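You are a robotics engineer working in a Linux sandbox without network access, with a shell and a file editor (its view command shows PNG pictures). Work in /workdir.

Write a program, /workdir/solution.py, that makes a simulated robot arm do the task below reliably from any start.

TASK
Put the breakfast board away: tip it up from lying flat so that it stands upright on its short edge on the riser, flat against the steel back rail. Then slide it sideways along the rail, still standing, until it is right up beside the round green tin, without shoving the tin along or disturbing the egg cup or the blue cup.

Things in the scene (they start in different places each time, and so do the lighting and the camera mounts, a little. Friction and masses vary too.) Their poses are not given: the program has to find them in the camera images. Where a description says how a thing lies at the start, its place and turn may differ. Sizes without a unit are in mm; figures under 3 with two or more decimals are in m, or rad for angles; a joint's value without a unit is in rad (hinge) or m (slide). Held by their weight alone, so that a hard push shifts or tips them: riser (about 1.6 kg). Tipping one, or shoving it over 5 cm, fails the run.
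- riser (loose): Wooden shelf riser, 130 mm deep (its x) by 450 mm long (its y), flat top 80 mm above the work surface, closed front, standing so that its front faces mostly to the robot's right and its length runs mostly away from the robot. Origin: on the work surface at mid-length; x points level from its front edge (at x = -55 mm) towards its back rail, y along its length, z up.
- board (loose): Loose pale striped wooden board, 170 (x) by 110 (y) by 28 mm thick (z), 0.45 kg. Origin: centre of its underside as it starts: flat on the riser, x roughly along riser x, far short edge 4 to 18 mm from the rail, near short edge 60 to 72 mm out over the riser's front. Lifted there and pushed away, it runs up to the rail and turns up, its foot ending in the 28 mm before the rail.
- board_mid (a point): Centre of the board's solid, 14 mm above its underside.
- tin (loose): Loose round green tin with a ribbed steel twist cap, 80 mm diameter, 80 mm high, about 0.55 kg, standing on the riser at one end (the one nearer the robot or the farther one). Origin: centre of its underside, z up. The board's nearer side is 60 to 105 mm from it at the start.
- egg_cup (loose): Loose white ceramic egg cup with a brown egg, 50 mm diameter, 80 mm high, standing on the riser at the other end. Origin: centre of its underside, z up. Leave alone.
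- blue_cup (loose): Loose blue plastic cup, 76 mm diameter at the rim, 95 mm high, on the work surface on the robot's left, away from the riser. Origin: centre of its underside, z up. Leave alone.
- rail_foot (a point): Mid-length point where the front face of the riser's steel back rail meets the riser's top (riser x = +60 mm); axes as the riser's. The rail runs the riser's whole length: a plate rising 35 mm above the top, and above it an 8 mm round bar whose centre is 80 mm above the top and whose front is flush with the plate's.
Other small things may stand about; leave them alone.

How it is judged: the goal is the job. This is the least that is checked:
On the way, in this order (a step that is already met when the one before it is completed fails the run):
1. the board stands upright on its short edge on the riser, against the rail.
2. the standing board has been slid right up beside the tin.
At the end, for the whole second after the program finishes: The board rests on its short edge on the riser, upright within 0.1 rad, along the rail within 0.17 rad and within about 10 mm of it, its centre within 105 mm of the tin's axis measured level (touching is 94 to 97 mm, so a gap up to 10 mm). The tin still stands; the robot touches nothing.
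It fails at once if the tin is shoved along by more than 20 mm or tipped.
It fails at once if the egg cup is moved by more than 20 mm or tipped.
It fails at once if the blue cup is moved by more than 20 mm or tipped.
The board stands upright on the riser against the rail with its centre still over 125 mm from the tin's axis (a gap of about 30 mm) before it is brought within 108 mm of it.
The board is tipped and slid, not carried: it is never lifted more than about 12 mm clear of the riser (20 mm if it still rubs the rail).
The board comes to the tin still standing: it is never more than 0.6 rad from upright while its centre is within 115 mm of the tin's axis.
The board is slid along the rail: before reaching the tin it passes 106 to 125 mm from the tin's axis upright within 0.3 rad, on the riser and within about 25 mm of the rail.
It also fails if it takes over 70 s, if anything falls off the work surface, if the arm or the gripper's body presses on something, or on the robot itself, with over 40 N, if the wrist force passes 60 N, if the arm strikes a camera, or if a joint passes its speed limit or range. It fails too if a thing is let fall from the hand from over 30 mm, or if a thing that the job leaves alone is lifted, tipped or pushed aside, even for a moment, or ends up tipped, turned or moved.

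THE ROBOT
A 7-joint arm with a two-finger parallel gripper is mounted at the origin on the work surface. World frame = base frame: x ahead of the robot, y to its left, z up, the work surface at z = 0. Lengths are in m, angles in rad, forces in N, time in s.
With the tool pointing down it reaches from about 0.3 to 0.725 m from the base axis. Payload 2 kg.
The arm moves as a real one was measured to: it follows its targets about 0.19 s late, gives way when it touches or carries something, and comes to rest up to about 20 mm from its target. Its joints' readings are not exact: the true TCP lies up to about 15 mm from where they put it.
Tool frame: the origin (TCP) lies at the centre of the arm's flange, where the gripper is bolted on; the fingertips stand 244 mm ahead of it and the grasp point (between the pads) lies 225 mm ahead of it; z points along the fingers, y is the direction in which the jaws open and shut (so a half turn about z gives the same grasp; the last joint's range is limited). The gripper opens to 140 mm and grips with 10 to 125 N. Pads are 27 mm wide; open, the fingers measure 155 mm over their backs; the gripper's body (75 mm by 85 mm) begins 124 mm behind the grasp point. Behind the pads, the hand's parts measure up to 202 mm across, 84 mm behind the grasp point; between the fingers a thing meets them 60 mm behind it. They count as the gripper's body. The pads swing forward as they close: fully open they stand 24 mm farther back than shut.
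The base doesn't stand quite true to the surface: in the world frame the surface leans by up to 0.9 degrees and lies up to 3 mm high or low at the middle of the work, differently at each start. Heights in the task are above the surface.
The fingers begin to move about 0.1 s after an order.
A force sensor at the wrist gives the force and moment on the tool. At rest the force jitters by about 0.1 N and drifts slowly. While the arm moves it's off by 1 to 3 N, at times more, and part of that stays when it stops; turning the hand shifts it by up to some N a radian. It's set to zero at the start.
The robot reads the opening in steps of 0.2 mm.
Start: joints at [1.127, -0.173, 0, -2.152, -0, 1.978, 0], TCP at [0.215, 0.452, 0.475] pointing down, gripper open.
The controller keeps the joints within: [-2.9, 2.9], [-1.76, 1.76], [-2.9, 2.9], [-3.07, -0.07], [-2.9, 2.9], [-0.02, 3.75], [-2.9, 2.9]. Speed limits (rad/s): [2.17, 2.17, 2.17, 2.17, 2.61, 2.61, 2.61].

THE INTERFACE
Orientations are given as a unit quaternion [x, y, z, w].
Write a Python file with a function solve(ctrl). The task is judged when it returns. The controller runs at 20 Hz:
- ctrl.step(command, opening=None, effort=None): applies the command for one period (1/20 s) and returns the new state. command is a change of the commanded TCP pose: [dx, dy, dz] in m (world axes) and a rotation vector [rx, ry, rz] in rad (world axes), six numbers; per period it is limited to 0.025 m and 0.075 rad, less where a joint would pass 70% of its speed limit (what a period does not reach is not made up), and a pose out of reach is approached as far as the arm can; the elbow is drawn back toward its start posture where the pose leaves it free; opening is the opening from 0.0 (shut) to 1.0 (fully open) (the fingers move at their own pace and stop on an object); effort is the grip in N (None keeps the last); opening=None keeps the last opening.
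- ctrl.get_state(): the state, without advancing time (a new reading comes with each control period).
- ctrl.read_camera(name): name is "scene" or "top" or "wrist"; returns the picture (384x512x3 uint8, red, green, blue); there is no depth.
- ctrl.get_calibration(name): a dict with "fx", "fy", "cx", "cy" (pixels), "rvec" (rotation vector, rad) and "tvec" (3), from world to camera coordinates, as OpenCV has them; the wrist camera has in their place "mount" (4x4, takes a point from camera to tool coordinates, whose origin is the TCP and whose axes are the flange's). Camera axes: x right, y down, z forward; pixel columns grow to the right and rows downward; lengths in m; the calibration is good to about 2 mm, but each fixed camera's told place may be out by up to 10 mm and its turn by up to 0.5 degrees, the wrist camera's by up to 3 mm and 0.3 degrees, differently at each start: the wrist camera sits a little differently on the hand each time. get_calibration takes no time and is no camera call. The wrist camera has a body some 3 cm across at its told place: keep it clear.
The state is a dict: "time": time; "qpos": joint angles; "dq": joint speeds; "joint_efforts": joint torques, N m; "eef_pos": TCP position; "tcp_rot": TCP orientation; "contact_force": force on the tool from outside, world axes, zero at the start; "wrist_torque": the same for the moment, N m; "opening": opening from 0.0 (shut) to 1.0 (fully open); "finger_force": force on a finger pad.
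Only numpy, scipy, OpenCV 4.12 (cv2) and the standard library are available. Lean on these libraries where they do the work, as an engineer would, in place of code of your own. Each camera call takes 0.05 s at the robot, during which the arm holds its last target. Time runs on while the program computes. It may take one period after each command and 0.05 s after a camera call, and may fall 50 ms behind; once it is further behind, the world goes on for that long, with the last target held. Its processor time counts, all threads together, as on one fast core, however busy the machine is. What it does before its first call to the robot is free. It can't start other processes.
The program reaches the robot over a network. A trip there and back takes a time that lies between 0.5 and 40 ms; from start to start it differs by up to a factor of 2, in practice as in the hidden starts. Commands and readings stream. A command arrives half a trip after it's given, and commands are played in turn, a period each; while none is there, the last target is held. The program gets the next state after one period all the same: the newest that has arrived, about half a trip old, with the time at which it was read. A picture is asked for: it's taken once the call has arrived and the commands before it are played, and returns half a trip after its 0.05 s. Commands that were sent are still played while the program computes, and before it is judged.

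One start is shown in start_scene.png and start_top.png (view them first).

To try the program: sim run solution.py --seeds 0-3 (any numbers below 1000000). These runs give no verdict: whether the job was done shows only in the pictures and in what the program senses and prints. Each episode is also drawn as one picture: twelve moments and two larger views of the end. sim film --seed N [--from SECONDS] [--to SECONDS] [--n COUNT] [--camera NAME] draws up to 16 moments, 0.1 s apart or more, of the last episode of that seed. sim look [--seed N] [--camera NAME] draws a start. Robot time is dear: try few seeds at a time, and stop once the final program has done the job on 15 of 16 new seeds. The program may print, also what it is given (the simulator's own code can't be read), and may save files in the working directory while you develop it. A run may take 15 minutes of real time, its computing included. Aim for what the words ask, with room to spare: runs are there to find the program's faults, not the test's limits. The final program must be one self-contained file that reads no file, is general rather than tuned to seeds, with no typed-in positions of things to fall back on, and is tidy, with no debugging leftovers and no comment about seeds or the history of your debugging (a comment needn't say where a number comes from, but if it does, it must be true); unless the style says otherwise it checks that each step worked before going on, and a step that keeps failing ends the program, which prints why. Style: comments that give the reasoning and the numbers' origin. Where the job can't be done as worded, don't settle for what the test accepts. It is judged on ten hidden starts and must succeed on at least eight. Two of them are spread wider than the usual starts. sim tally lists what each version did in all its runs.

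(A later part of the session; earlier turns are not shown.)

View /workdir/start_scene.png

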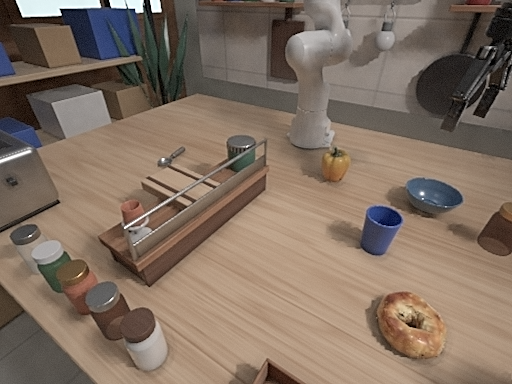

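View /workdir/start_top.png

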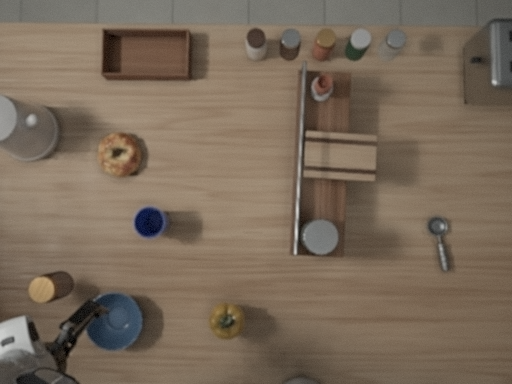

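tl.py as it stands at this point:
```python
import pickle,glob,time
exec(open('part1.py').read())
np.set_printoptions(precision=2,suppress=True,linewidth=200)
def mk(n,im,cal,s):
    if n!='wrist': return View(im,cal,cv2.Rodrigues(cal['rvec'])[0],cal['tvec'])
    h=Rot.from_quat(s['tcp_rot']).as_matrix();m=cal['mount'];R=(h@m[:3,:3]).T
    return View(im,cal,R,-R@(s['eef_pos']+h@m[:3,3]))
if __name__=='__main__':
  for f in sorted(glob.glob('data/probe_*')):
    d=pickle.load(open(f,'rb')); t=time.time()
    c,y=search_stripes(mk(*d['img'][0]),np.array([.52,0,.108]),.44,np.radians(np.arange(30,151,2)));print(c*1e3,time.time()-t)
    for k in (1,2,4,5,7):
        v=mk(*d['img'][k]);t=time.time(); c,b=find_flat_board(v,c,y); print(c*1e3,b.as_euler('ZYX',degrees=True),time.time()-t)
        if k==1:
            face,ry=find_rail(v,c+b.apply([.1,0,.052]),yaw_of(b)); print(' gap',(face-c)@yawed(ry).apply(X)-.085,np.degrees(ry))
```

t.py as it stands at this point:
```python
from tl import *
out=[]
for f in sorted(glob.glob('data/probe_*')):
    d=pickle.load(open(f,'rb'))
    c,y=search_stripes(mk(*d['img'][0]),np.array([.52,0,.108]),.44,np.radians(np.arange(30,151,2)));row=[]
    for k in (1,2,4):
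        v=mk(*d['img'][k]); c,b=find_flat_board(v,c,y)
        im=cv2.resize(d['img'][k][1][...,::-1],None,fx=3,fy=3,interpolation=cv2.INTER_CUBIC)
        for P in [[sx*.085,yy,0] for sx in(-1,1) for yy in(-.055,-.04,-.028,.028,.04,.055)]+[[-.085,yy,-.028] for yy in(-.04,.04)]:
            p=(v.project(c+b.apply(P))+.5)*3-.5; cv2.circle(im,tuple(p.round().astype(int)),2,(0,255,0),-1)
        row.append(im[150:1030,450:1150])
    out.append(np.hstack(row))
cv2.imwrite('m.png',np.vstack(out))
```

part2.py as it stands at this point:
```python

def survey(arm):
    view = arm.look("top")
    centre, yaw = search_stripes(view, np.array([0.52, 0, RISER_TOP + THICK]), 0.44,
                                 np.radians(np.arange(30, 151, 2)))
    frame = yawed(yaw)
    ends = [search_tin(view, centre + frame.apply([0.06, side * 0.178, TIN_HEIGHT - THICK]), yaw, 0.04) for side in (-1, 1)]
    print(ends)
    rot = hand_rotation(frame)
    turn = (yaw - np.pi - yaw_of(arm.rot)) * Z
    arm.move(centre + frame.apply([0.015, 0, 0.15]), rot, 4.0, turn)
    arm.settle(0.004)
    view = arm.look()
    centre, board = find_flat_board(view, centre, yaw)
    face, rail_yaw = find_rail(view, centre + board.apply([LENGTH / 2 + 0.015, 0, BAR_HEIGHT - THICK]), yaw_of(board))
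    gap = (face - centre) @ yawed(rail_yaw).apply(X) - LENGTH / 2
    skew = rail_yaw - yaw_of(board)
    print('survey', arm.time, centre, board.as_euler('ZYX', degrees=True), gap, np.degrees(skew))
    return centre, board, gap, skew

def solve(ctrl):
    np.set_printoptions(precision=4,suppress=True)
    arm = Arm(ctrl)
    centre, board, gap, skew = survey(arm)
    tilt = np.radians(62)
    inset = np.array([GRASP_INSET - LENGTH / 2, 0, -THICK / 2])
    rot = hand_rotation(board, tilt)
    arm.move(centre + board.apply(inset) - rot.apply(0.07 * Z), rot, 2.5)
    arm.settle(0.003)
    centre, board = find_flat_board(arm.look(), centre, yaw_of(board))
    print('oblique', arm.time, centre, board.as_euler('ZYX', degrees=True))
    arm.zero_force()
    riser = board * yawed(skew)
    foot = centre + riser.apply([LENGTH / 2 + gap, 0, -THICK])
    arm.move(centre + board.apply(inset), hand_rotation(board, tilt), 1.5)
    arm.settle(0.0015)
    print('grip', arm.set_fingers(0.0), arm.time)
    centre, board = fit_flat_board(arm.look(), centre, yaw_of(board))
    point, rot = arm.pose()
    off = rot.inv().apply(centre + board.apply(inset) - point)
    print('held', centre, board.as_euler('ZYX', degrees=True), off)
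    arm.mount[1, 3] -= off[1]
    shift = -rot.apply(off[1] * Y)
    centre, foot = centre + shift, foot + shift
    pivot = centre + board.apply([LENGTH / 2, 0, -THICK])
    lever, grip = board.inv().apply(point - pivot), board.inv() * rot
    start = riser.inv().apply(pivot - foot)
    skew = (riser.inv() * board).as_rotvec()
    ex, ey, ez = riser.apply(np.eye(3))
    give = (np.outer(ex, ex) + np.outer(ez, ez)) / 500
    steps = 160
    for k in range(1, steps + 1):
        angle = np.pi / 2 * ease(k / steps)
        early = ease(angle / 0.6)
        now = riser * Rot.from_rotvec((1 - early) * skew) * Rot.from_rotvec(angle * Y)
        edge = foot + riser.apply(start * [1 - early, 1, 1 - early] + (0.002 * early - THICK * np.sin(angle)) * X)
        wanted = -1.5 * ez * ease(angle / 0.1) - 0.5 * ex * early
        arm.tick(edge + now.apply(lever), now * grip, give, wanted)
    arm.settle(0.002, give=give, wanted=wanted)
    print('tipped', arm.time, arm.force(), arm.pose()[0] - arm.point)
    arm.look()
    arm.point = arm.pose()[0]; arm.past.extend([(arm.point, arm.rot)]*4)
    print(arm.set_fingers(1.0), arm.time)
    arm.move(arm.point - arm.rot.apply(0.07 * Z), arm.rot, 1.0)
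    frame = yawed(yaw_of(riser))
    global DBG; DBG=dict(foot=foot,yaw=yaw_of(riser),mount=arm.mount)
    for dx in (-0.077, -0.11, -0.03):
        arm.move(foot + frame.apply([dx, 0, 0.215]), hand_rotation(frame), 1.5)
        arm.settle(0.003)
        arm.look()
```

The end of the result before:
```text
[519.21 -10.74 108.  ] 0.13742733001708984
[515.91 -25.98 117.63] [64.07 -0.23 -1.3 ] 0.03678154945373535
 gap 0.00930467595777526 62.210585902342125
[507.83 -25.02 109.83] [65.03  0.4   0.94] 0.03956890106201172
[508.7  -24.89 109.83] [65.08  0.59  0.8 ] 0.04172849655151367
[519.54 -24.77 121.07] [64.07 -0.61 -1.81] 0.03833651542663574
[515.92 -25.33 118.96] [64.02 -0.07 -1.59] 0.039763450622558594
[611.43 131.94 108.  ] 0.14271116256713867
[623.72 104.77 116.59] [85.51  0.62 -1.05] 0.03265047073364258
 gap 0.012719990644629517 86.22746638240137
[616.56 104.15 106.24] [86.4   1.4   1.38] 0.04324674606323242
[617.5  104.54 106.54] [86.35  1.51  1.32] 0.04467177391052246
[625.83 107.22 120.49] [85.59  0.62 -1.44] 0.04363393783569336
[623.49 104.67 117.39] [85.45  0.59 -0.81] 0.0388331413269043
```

```bash
cd /workdir; python3 - <<'E'
s=open('part2.py').read()
s=s.replace("    tilt = np.radians(62)\n","    tilt = np.radians(62)\n    riser1 = board * yawed(skew); foot1 = centre + riser1.apply([LENGTH / 2 + gap, 0, -THICK])\n")
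s=s.replace("centre, foot = centre + shift, foot + shift","centre, foot, foot1 = centre + shift, foot + shift, foot1 + shift")
s=s.replace("    steps = 160\n","    steps = 160\n    foot0, riser0 = foot, riser\n")
s=s.replace("        now = riser *","        w = min(angle / tilt, 1)\n        foot = foot0 + w * (foot1 - foot0); riser = Rot.from_rotvec(w * (riser1 * riser0.inv()).as_rotvec()) * riser0\n        now = riser *")
s=s.replace("frame = yawed(yaw_of(riser))","frame = riser").replace("yaw=yaw_of(riser),","riser=riser.as_quat(),")
s=s.replace("        arm.tick(edge","        if k%5==0: print('%.1f'%arm.time,'%3.0f'%np.degrees(angle),'F',riser.inv().apply(arm.force()).round(1),'e',(riser.inv().apply(arm.pose()[0]-arm.past[0][0])*1e3).round(1),'r',np.degrees(riser.inv().apply(-arm.error[3:])).round(1))\n        arm.tick(edge")
open('part2.py','w').write(s)
E
cat part1.py part2.py rec.py > dev.py; sim run dev.py --seeds 0-1
```

```text
seed 0: ran (37.1 s, 0.16 s of it while the program computed)
  peaks (forces smoothed over 0.04 s; joint_speed as a share of its limit): {'wrist_N': 3.89, 'joint_speed': 0.45}
  printed:
    [(np.float32(0.29803318), array([ 0.695 , -0.0564,  0.16  ])), (np.float32(0.060996696), array([0.3921, 0.0936, 0.16  ]))]
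    survey 5.9833 [ 0.5154 -0.0249  0.1183] [64.1626 -0.341  -0.9663] 0.008741117233760101 -1.8517338312909484
    oblique 10.325 [ 0.507  -0.0248  0.1088] [65.2197  0.6113  1.0395]
    grip 0.10830000000000001 14.325
    held [ 0.5092 -0.0236  0.1095] [65.3849  0.5382  0.8395] [0.0001 0.0012 0.0008]
    14.6   0 F [-0.   0.2 -1.1] e [-0.1  0.1  0. ] r [ 0.  -0.4 -0.4]
    14.9   1 F [-0.3  0.4 -0.4] e [-0.1  0.1 -0.8] r [-0.  -0.2  0.1]
    15.1   2 F [-0.2  0.6 -0.9] e [ 0.2 -0.2 -2.4] r [-0.1 -0.6  0.2]
    15.4   3 F [ 0.7  0.7 -1.8] e [ 0.8 -1.5 -2.8] r [-0.7 -1.   0.7]
    15.6   5 F [ 1.  -0.1 -1.4] e [-0.1 -2.3 -2.8] r [-0.8 -1.1  0.9]
    15.9   8 F [ 0.8  0.9 -2. ] e [-1.5 -2.2 -2.2] r [-0.4 -0.8  0.4]
    16.1  10 F [-0.2  0.4 -1.5] e [-1.2 -1.7 -1.2] r [-0.1 -0.3  0.2]
    16.4  13 F [-0.9  0.2 -1.6] e [-1.  -1.5 -0.5] r [-0.  -0.1  0.1]
    16.6  16 F [-0.4 -0.1 -2. ] e [-1.  -1.4 -0.4] r [ 0.1 -0.   0. ]
    16.9  20 F [-0.5 -0.8 -1.5] e [-1.1 -1.4 -0.3] r [ 0.1 -0.   0.1]
    17.1  24 F [-0.3 -0.6 -1.1] e [-1.  -1.2  0. ] r [ 0.1 -0.   0.1]
    17.4  28 F [-1.2 -0.6 -1.6] e [-1.2 -0.5  0.4] r [0.2 0.  0.1]
    17.6  32 F [-1.  -0.3 -1.6] e [-2.1  0.5  0.8] r [0.2 0.1 0. ]
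    17.9  36 F [-1.2 -1.  -0.3] e [-2.7  1.8  0.7] r [ 0.2  0.1 -0.1]
    18.1  41 F [-0.7 -1.2 -0.2] e [-2.8  4.7  0.9] r [ 0.1  0.1 -0.3]
    18.4  45 F [-2.2  0.8  2.1] e [-2.7  5.5  1.2] r [ 0.1  0.3 -0.1]
    18.6  49 F [-0.9  1.8  0.3] e [-2.6  4.3  1.6] r [-0.2  0.4  0. ]
    18.9  54 F [ 0.2  0.3 -3. ] e [-2.3  4.2  2.4] r [-0.5  0.4  0.2]
    19.1  58 F [-0.5  0.8 -1.5] e [-2.3  4.1  1.9] r [-0.5  0.3  0.2]
    19.4  62 F [-1.6  1.  -1.9] e [-2.5  2.8  1.2] r [-0.1  0.1  0.1]
    19.6  66 F [-0.7  0.9 -1. ] e [-2.4  1.3  1. ] r [0.2 0.1 0.2]
    19.9  70 F [-1.9  1.1 -1.5] e [-1.9  0.   1.5] r [0.2 0.  0.2]
    20.1  74 F [-1.2  0.8 -0.9] e [-1.4 -0.8  1.9] r [0.2 0.  0.1]
    20.4  77 F [-2.1  0.4 -0.3] e [-0.7 -1.1  2.3] r [0.1 0.1 0. ]
    20.6  80 F [-1.  -0.  -0.9] e [-0.3 -1.2  2.5] r [-0.   0.1  0. ]
    20.9  82 F [-1.2  0.2 -0.2] e [-0.1 -1.5  2.8] r [ 0.  0. -0.]
    21.1  85 F [-0.7  0.1  0.1] e [ 0.1 -1.6  3. ] r [ 0. -0. -0.]
    21.4  87 F [-0.8  0.2  0.6] e [ 0.4 -1.7  3.3] r [ 0.  0. -0.]
    21.6  88 F [-0.6 -0.1  0. ] e [ 0.9 -1.7  3.5] r [ 0.   0.1 -0. ]
    21.9  89 F [-0.5 -0.4  1.1] e [ 1.3 -1.7  3.6] r [ 0.   0.1 -0. ]
    22.1  90 F [-0.7 -0.4  0.5] e [ 1.5 -1.6  3.7] r [-0.   0.2 -0.1]
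    22.4  90 F [-0.4  0.3  0.6] e [ 1.2 -1.6  3.9] r [-0.   0.3 -0.1]
    tipped 24.1167 [-0.0181 -0.1895  1.4552] [0.001  0.0005 0.0038]
    0.139992 24.7083
    saved 16286
seed 1: ran (37.07 s, 0.19 s of it while the program computed)
  peaks (forces smoothed over 0.04 s; joint_speed as a share of its limit): {'wrist_N': 3.57, 'joint_speed': 0.51}
  printed:
    [(np.float32(0.07432049), array([0.778 , 0.2205, 0.16  ])), (np.float32(0.38297105), array([0.458 , 0.1747, 0.16  ]))]
    survey 6.0 [0.6231 0.1049 0.1164] [85.649   0.9177 -0.9171] 0.011963036377456382 0.5512348925295172
    oblique 10.35 [0.6163 0.1043 0.105 ] [86.4423  1.4724  1.5355]
    grip 0.10830000000000001 14.35
    held [0.6154 0.1073 0.1063] [85.5967  1.4212  1.4477] [-0.0032  0.0038  0.0027]
    14.7   0 F [ 0.2 -0.8 -1.1] e [-0.  0. -0.] r [-0.2  0.2 -0.1]
    14.9   1 F [ 0.2 -0.5 -0.7] e [ 0.1  0.  -0.9] r [ 0.  -0.2  0. ]
    15.2   2 F [-0.4  0.  -1.8] e [ 0.1 -0.1 -2.6] r [ 0.  -0.6  0.1]
    15.4   3 F [ 0.9  0.  -2.3] e [ 0.1 -0.6 -3.5] r [ 0.  -1.   0.3]
    15.7   5 F [ 0.5  0.9 -3. ] e [-1.  -1.6 -3.6] r [ 0.1 -1.   0.5]
    15.9   8 F [-0.2  1.2 -2.8] e [-0.8 -1.6 -3. ] r [ 0.1 -0.9  0.5]
    16.1  10 F [-0.8  0.9 -2.4] e [-0.5 -1.1 -1.9] r [ 0.1 -0.5  0.3]
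    16.4  13 F [-1.1  0.8 -2.2] e [-0.4 -0.7 -1.3] r [ 0.2 -0.3  0.1]
    16.6  16 F [-0.8  0.7 -1.9] e [-0.6 -0.5 -1.1] r [ 0.2 -0.2 -0. ]
    16.9  20 F [-1.   0.1 -2. ] e [-0.9 -0.6 -0.9] r [ 0.2 -0.2 -0. ]
    17.1  24 F [-0.3 -0.1 -1.7] e [-1.1 -0.7 -0.4] r [ 0.3 -0.2  0. ]
    17.4  28 F [-2.2 -0.1 -1.2] e [-1.3 -0.8  0.1] r [ 0.3 -0.1  0. ]
    17.6  32 F [-2.2  0.3 -1.1] e [-2.7 -0.5  0.6] r [0.3 0.  0. ]
    17.9  36 F [-1.8 -0.5 -0.5] e [-3.4 -0.1  1. ] r [ 0.3  0.1 -0.1]
    18.1  41 F [-2.  -1.1 -0.2] e [-3.4  0.8  1.3] r [ 0.3  0.2 -0.1]
    18.4  45 F [-1.9 -1.8 -0.2] e [-3.4  2.6  1.5] r [ 0.1  0.3 -0.2]
    18.6  49 F [-2.3  0.8  1.6] e [-3.2  3.3  1.8] r [-0.2  0.3 -0.2]
    18.9  54 F [-1.9  0.1 -0.4] e [-3.   3.2  2.2] r [-0.4  0.3 -0.1]
    19.1  58 F [-1.3 -0.1 -3.5] e [-2.8  4.2  2.5] r [-0.4  0.3  0.2]
    19.4  62 F [-1.7 -0.5 -2. ] e [-2.8  4.5  2. ] r [-0.2  0.2  0.3]
    19.6  66 F [-1.3  0.8 -0.8] e [-2.8  3.8  1.5] r [0.2 0.  0.2]
    19.9  70 F [-1.3  1.1 -0.7] e [-2.6  2.7  2.1] r [ 0.4 -0.   0.2]
    20.1  74 F [-1.2  1.7 -0. ] e [-2.2  1.7  2.8] r [ 0.5 -0.   0.3]
    20.4  77 F [-1.3  1.8 -0. ] e [-1.6  1.1  3.4] r [0.4 0.  0.2]
    20.6  80 F [-1.4  1.8  0.9] e [-1.   0.6  3.9] r [0.4 0.1 0. ]
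    20.9  82 F [-1.7  2.   0.5] e [-0.6  0.2  4.4] r [ 0.4  0.1 -0. ]
    21.1  85 F [-0.8  2.   0.6] e [-0.3 -0.1  4.8] r [ 0.3  0.1 -0.1]
    21.4  87 F [-0.7  2.4  1.6] e [ 0.1 -0.2  5.2] r [ 0.3  0.1 -0.1]
    21.6  88 F [-0.4  2.4  1.7] e [ 0.6 -0.3  5.5] r [ 0.2  0.2 -0.1]
    21.9  89 F [-0.5  2.7  1.8] e [ 0.9 -0.7  5.7] r [ 0.2  0.2 -0.1]
    22.1  90 F [-0.4  2.3  1.5] e [ 1.2 -1.5  5.8] r [ 0.1  0.3 -0.1]
    22.4  90 F [-0.5  2.5  1.5] e [ 0.8 -2.5  5.9] r [-0.1  0.3 -0.1]
    tipped 24.15 [ 0.4248 -0.8603  0.9871] [ 0.0019 -0.0001  0.0059]
    0.139992 24.7417
    saved 64586
seed 0 drawn, picture: /workdir/pics/film_6_0.png
seed 1 drawn, picture: /workdir/pics/film_6_1.png
2 run
```

```bash
cd /workdir; cat > t.py <<'E'
from tl import *
rows=[]
for f in sorted(glob.glob('data/run_*')):
    d=pickle.load(open(f,'rb'))
    im=[i[1][...,::-1] for i in d['img'][1:]]
    rows+= [np.hstack(im[:4]),np.hstack(im[4:7]+im[8:9])]
    for c,o,s in d['log'][95:290:4]: print('%.1f'%s['time'],s['eef_pos']*1e3,np.degrees(Rot.from_quat(s['tcp_rot']).as_euler('ZYX')),'%.1f'%(s['opening']*140),s['contact_force'])
cv2.imwrite('m.png',np.vstack(rows))
E
python3 t.py | head -50
```

View /workdir/m.png

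View /workdir/pics/film_6_0.png

```text
5.0 [530.83   3.74 468.36] [-117.65   -0.05  179.82] 140.0 [-1.23 -5.02 -0.35]
5.2 [530.73   4.1  468.4 ] [-117.48   -0.1   179.81] 140.0 [-1.34 -5.27 -0.26]
5.4 [530.32   3.26 469.39] [-116.95   -0.09  179.86] 140.0 [-1.13 -4.88 -0.06]
5.6 [529.6    2.27 471.19] [-116.43   -0.04  179.95] 140.0 [-1.23 -5.22 -0.14]
5.8 [528.96   1.86 472.43] [-116.1     0.04  180.  ] 140.0 [-1.   -5.33 -0.09]
6.1 [526.7    1.94 471.44] [-115.9     0.07  179.81] 140.0 [-1.21 -4.98 -0.41]
6.3 [525.55   1.12 470.76] [-115.88    0.28  179.6 ] 140.0 [-0.84 -4.71  0.01]
6.5 [521.05  -6.67 467.56] [-115.83    1.69  178.76] 140.0 [-1.29 -4.98  0.25]
6.7 [512.89 -26.82 459.32] [-115.78    5.48  178.67] 140.0 [-0.89 -4.58  0.15]
6.9 [498.79 -60.81 444.12] [-115.81   11.4   178.88] 140.0 [-0.78 -4.4   0.25]
7.1 [ 478.43 -102.23  422.39] [-115.79   18.79  179.24] 140.0 [-1.22 -4.41  0.09]
7.3 [ 453.6  -144.5   395.61] [-115.59   27.01  179.79] 140.0 [-0.65 -4.96 -1.47]
7.5 [ 427.27 -183.71  367.3 ] [-115.11   35.04 -178.14] 140.0 [-0.7  -4.22 -1.29]
7.7 [ 405.37 -217.48  333.66] [-114.69   42.58 -177.48] 140.0 [-1.02 -3.81 -1.54]
7.9 [ 389.14 -246.2   299.14] [-114.53   49.51 -177.73] 140.0 [-1.01 -3.17 -1.9 ]
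8.1 [ 381.87 -274.51  270.04] [-114.45   55.24 -178.01] 140.0 [-0.94 -4.39 -2.3 ]
8.3 [ 379.22 -297.36  244.73] [-114.46   59.55 -178.43] 140.0 [-0.44 -5.07 -1.8 ]
8.5 [ 378.88 -310.56  225.88] [-114.55   62.45 -178.95] 140.0 [-0.35 -3.49 -2.87]
8.7 [ 379.95 -314.92  218.79] [-114.46   63.76 -178.94] 140.0 [-0.1  -3.89 -2.67]
8.9 [ 382.78 -313.86  219.41] [-113.53   64.53 -178.05] 140.0 [-0.98 -3.74 -2.4 ]
9.1 [ 385.17 -312.51  223.67] [-111.9    65.13 -176.38] 140.0 [-0.32 -3.51 -2.22]
9.3 [ 385.26 -312.43  229.71] [-110.02   64.55 -174.41] 140.0 [ 0.08 -3.57 -2.16]
9.5 [ 381.98 -310.09  233.7 ] [-110.25   63.62 -174.49] 140.0 [ 0.12 -3.88 -2.54]
9.7 [ 378.84 -307.04  235.87] [-111.64   62.9  -175.69] 140.0 [-0.3  -3.91 -2.26]
9.9 [ 376.93 -304.89  236.44] [-112.92   62.48 -176.84] 140.0 [-0.64 -3.77 -1.88]
10.1 [ 376.17 -304.11  236.02] [-113.76   62.32 -177.59] 140.0 [-0.15 -3.64 -2.07]
10.4 [ 376.03 -304.3   235.53] [-114.2    62.29 -177.99] 140.0 [-0.06 -3.83 -1.97]
10.6 [ 376.02 -304.4   235.44] [-114.21   62.3  -178.  ] 140.0 [-0.36 -3.71 -1.88]
10.8 [ 376.21 -304.33  235.35] [-114.15   62.31 -177.96] 140.0 [-0.4  -3.89 -1.9 ]
11.0 [ 377.43 -303.25  235.05] [-114.1    62.25 -177.93] 140.0 [-0.4  -4.04 -1.92]
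11.2 [ 380.36 -297.34  232.34] [-114.2    61.92 -178.38] 140.0 [-0.53 -3.96 -2.09]
11.4 [ 384.44 -286.36  227.07] [-114.42   61.33 -179.35] 140.0 [-0.28 -4.44 -2.8 ]
11.6 [ 389.25 -274.05  219.23] [-114.83   60.84  179.47] 140.0 [-0.92 -3.96 -1.54]
11.8 [ 395.18 -262.86  208.98] [-115.98   60.93  178.25] 140.0 [-0.78 -3.84 -1.97]
12.0 [ 400.76 -254.15  199.73] [-117.17   61.14  177.13] 140.0 [-0.56 -4.21 -2.71]
12.2 [ 404.26 -248.85  194.24] [-117.83   61.23  176.5 ] 140.0 [-0.63 -3.3  -2.3 ]
12.4 [ 405.44 -247.39  193.27] [-117.84   61.19  176.5 ] 140.0 [-0.8  -3.26 -2.43]
12.6 [ 405.27 -247.87  193.36] [-117.86   61.21  176.57] 140.0 [-0.65 -3.37 -2.16]
12.8 [ 404.38 -249.43  193.56] [-118.06   61.31  176.63] 140.0 [-0.28 -3.38 -2.21]
13.0 [ 403.7  -250.65  193.79] [-118.19   61.41  176.71] 140.0 [-0.36 -3.96 -2.14]
13.2 [ 403.56 -251.01  194.02] [-118.21   61.52  176.78] 140.0 [-0.52 -3.86 -2.14]
13.4 [ 403.98 -251.14  194.5 ] [-118.06   61.62  176.96] 140.0 [-0.8 -3.5 -2.1]
13.6 [ 404.66 -251.39  195.17] [-117.84   61.69  177.21] 140.0 [-0.78 -3.79 -2.38]
13.8 [ 405.09 -251.6   195.67] [-117.69   61.75  177.39] 140.0 [-0.62 -3.67 -2.29]
14.0 [ 405.23 -251.72  195.96] [-117.62   61.81  177.49] 128.1 [-0.64 -3.25 -2.45]
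14.2 [ 405.45 -251.74  196.7 ] [-117.32   61.77  177.72] 108.3 [ 0.12 -3.27 -2.85]
14.5 [ 405.31 -251.85  196.75] [-117.22   61.75  177.76] 108.3 [ 0.32 -3.37 -2.6 ]
14.7 [ 405.36 -251.85  196.82] [-117.17   61.75  177.8 ] 108.3 [-0.59 -4.   -2.74]
14.9 [ 405.45 -251.82  196.91] [-117.07   61.72  177.88] 108.3 [-0.62 -4.08 -2.51]
5.0 [618.48 149.25 468.23] [-95.39   0.57 179.5 ] 140.0 [-2.48  2.41  0.19]
```

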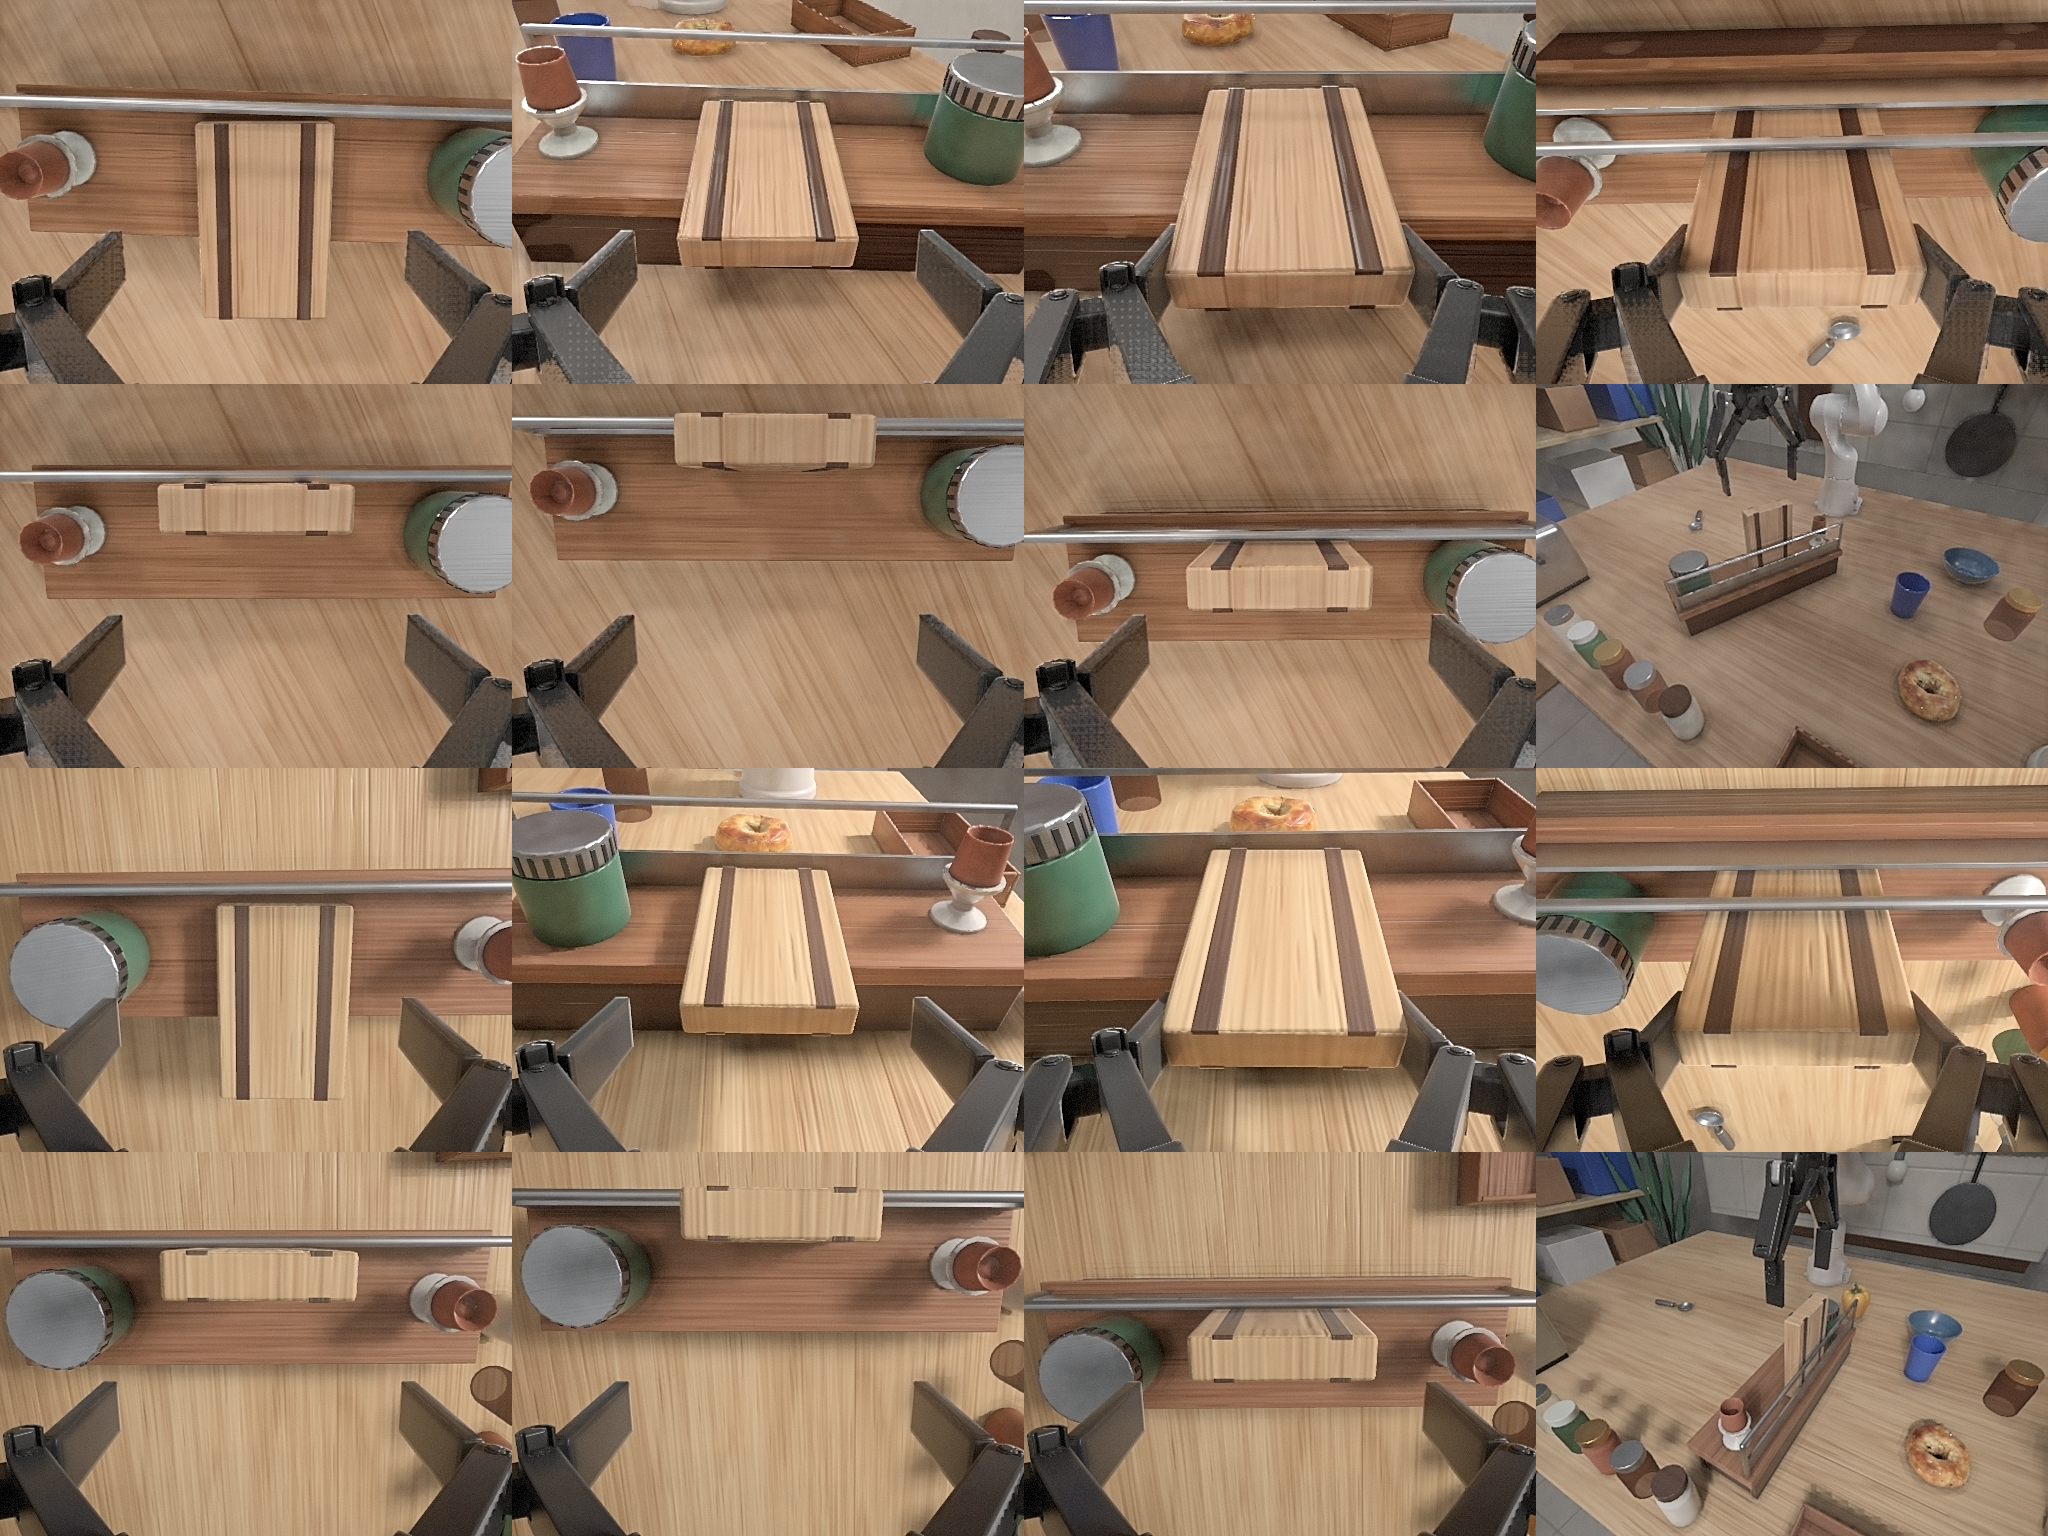

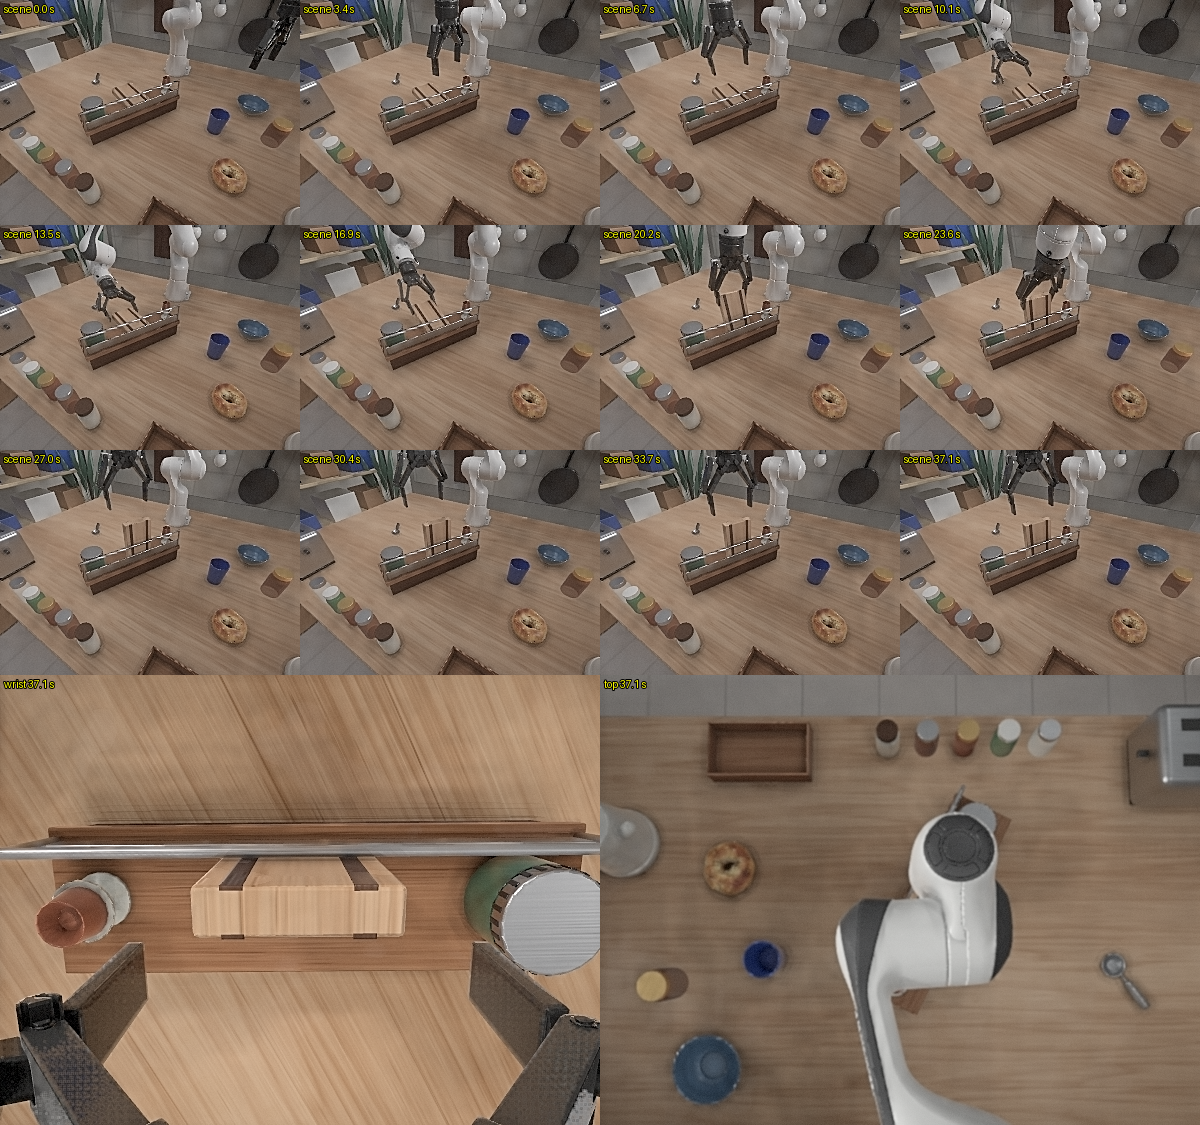

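```bash
cd /workdir; cat > t.py <<'E'
from tl import *
rows=[]
for f in sorted(glob.glob('data/run_*')):
    d=pickle.load(open(f,'rb'))
    v=mk(*d['img'][5]); im=d['img'][5][1][...,::-1]
    g=cv2.cvtColor(np.clip((v.grey+.9)*230,0,255).astype(np.uint8),cv2.COLOR_GRAY2BGR)
    rows+=[cv2.resize(x[65:225],None,fx=3.5,fy=3.5,interpolation=cv2.INTER_CUBIC) for x in (im,g)]
    Q=np.array([l[2]['qpos'] for l in d['log']]);print(Q.min(0),Q.max(0))
cv2.imwrite('m.png',np.vstack(rows))
E
python3 t.py
```

View /workdir/m.png

```text
[-0.84 -0.39 -0.5  -2.43 -0.39  1.4  -0.  ] [ 1.13  0.37  0.31 -1.38  1.07  2.23  2.44]
[-0.63 -0.2  -0.23 -2.18 -0.39  1.2  -0.  ] [ 1.13  0.86  0.33 -0.59  0.95  2.08  2.14]
```

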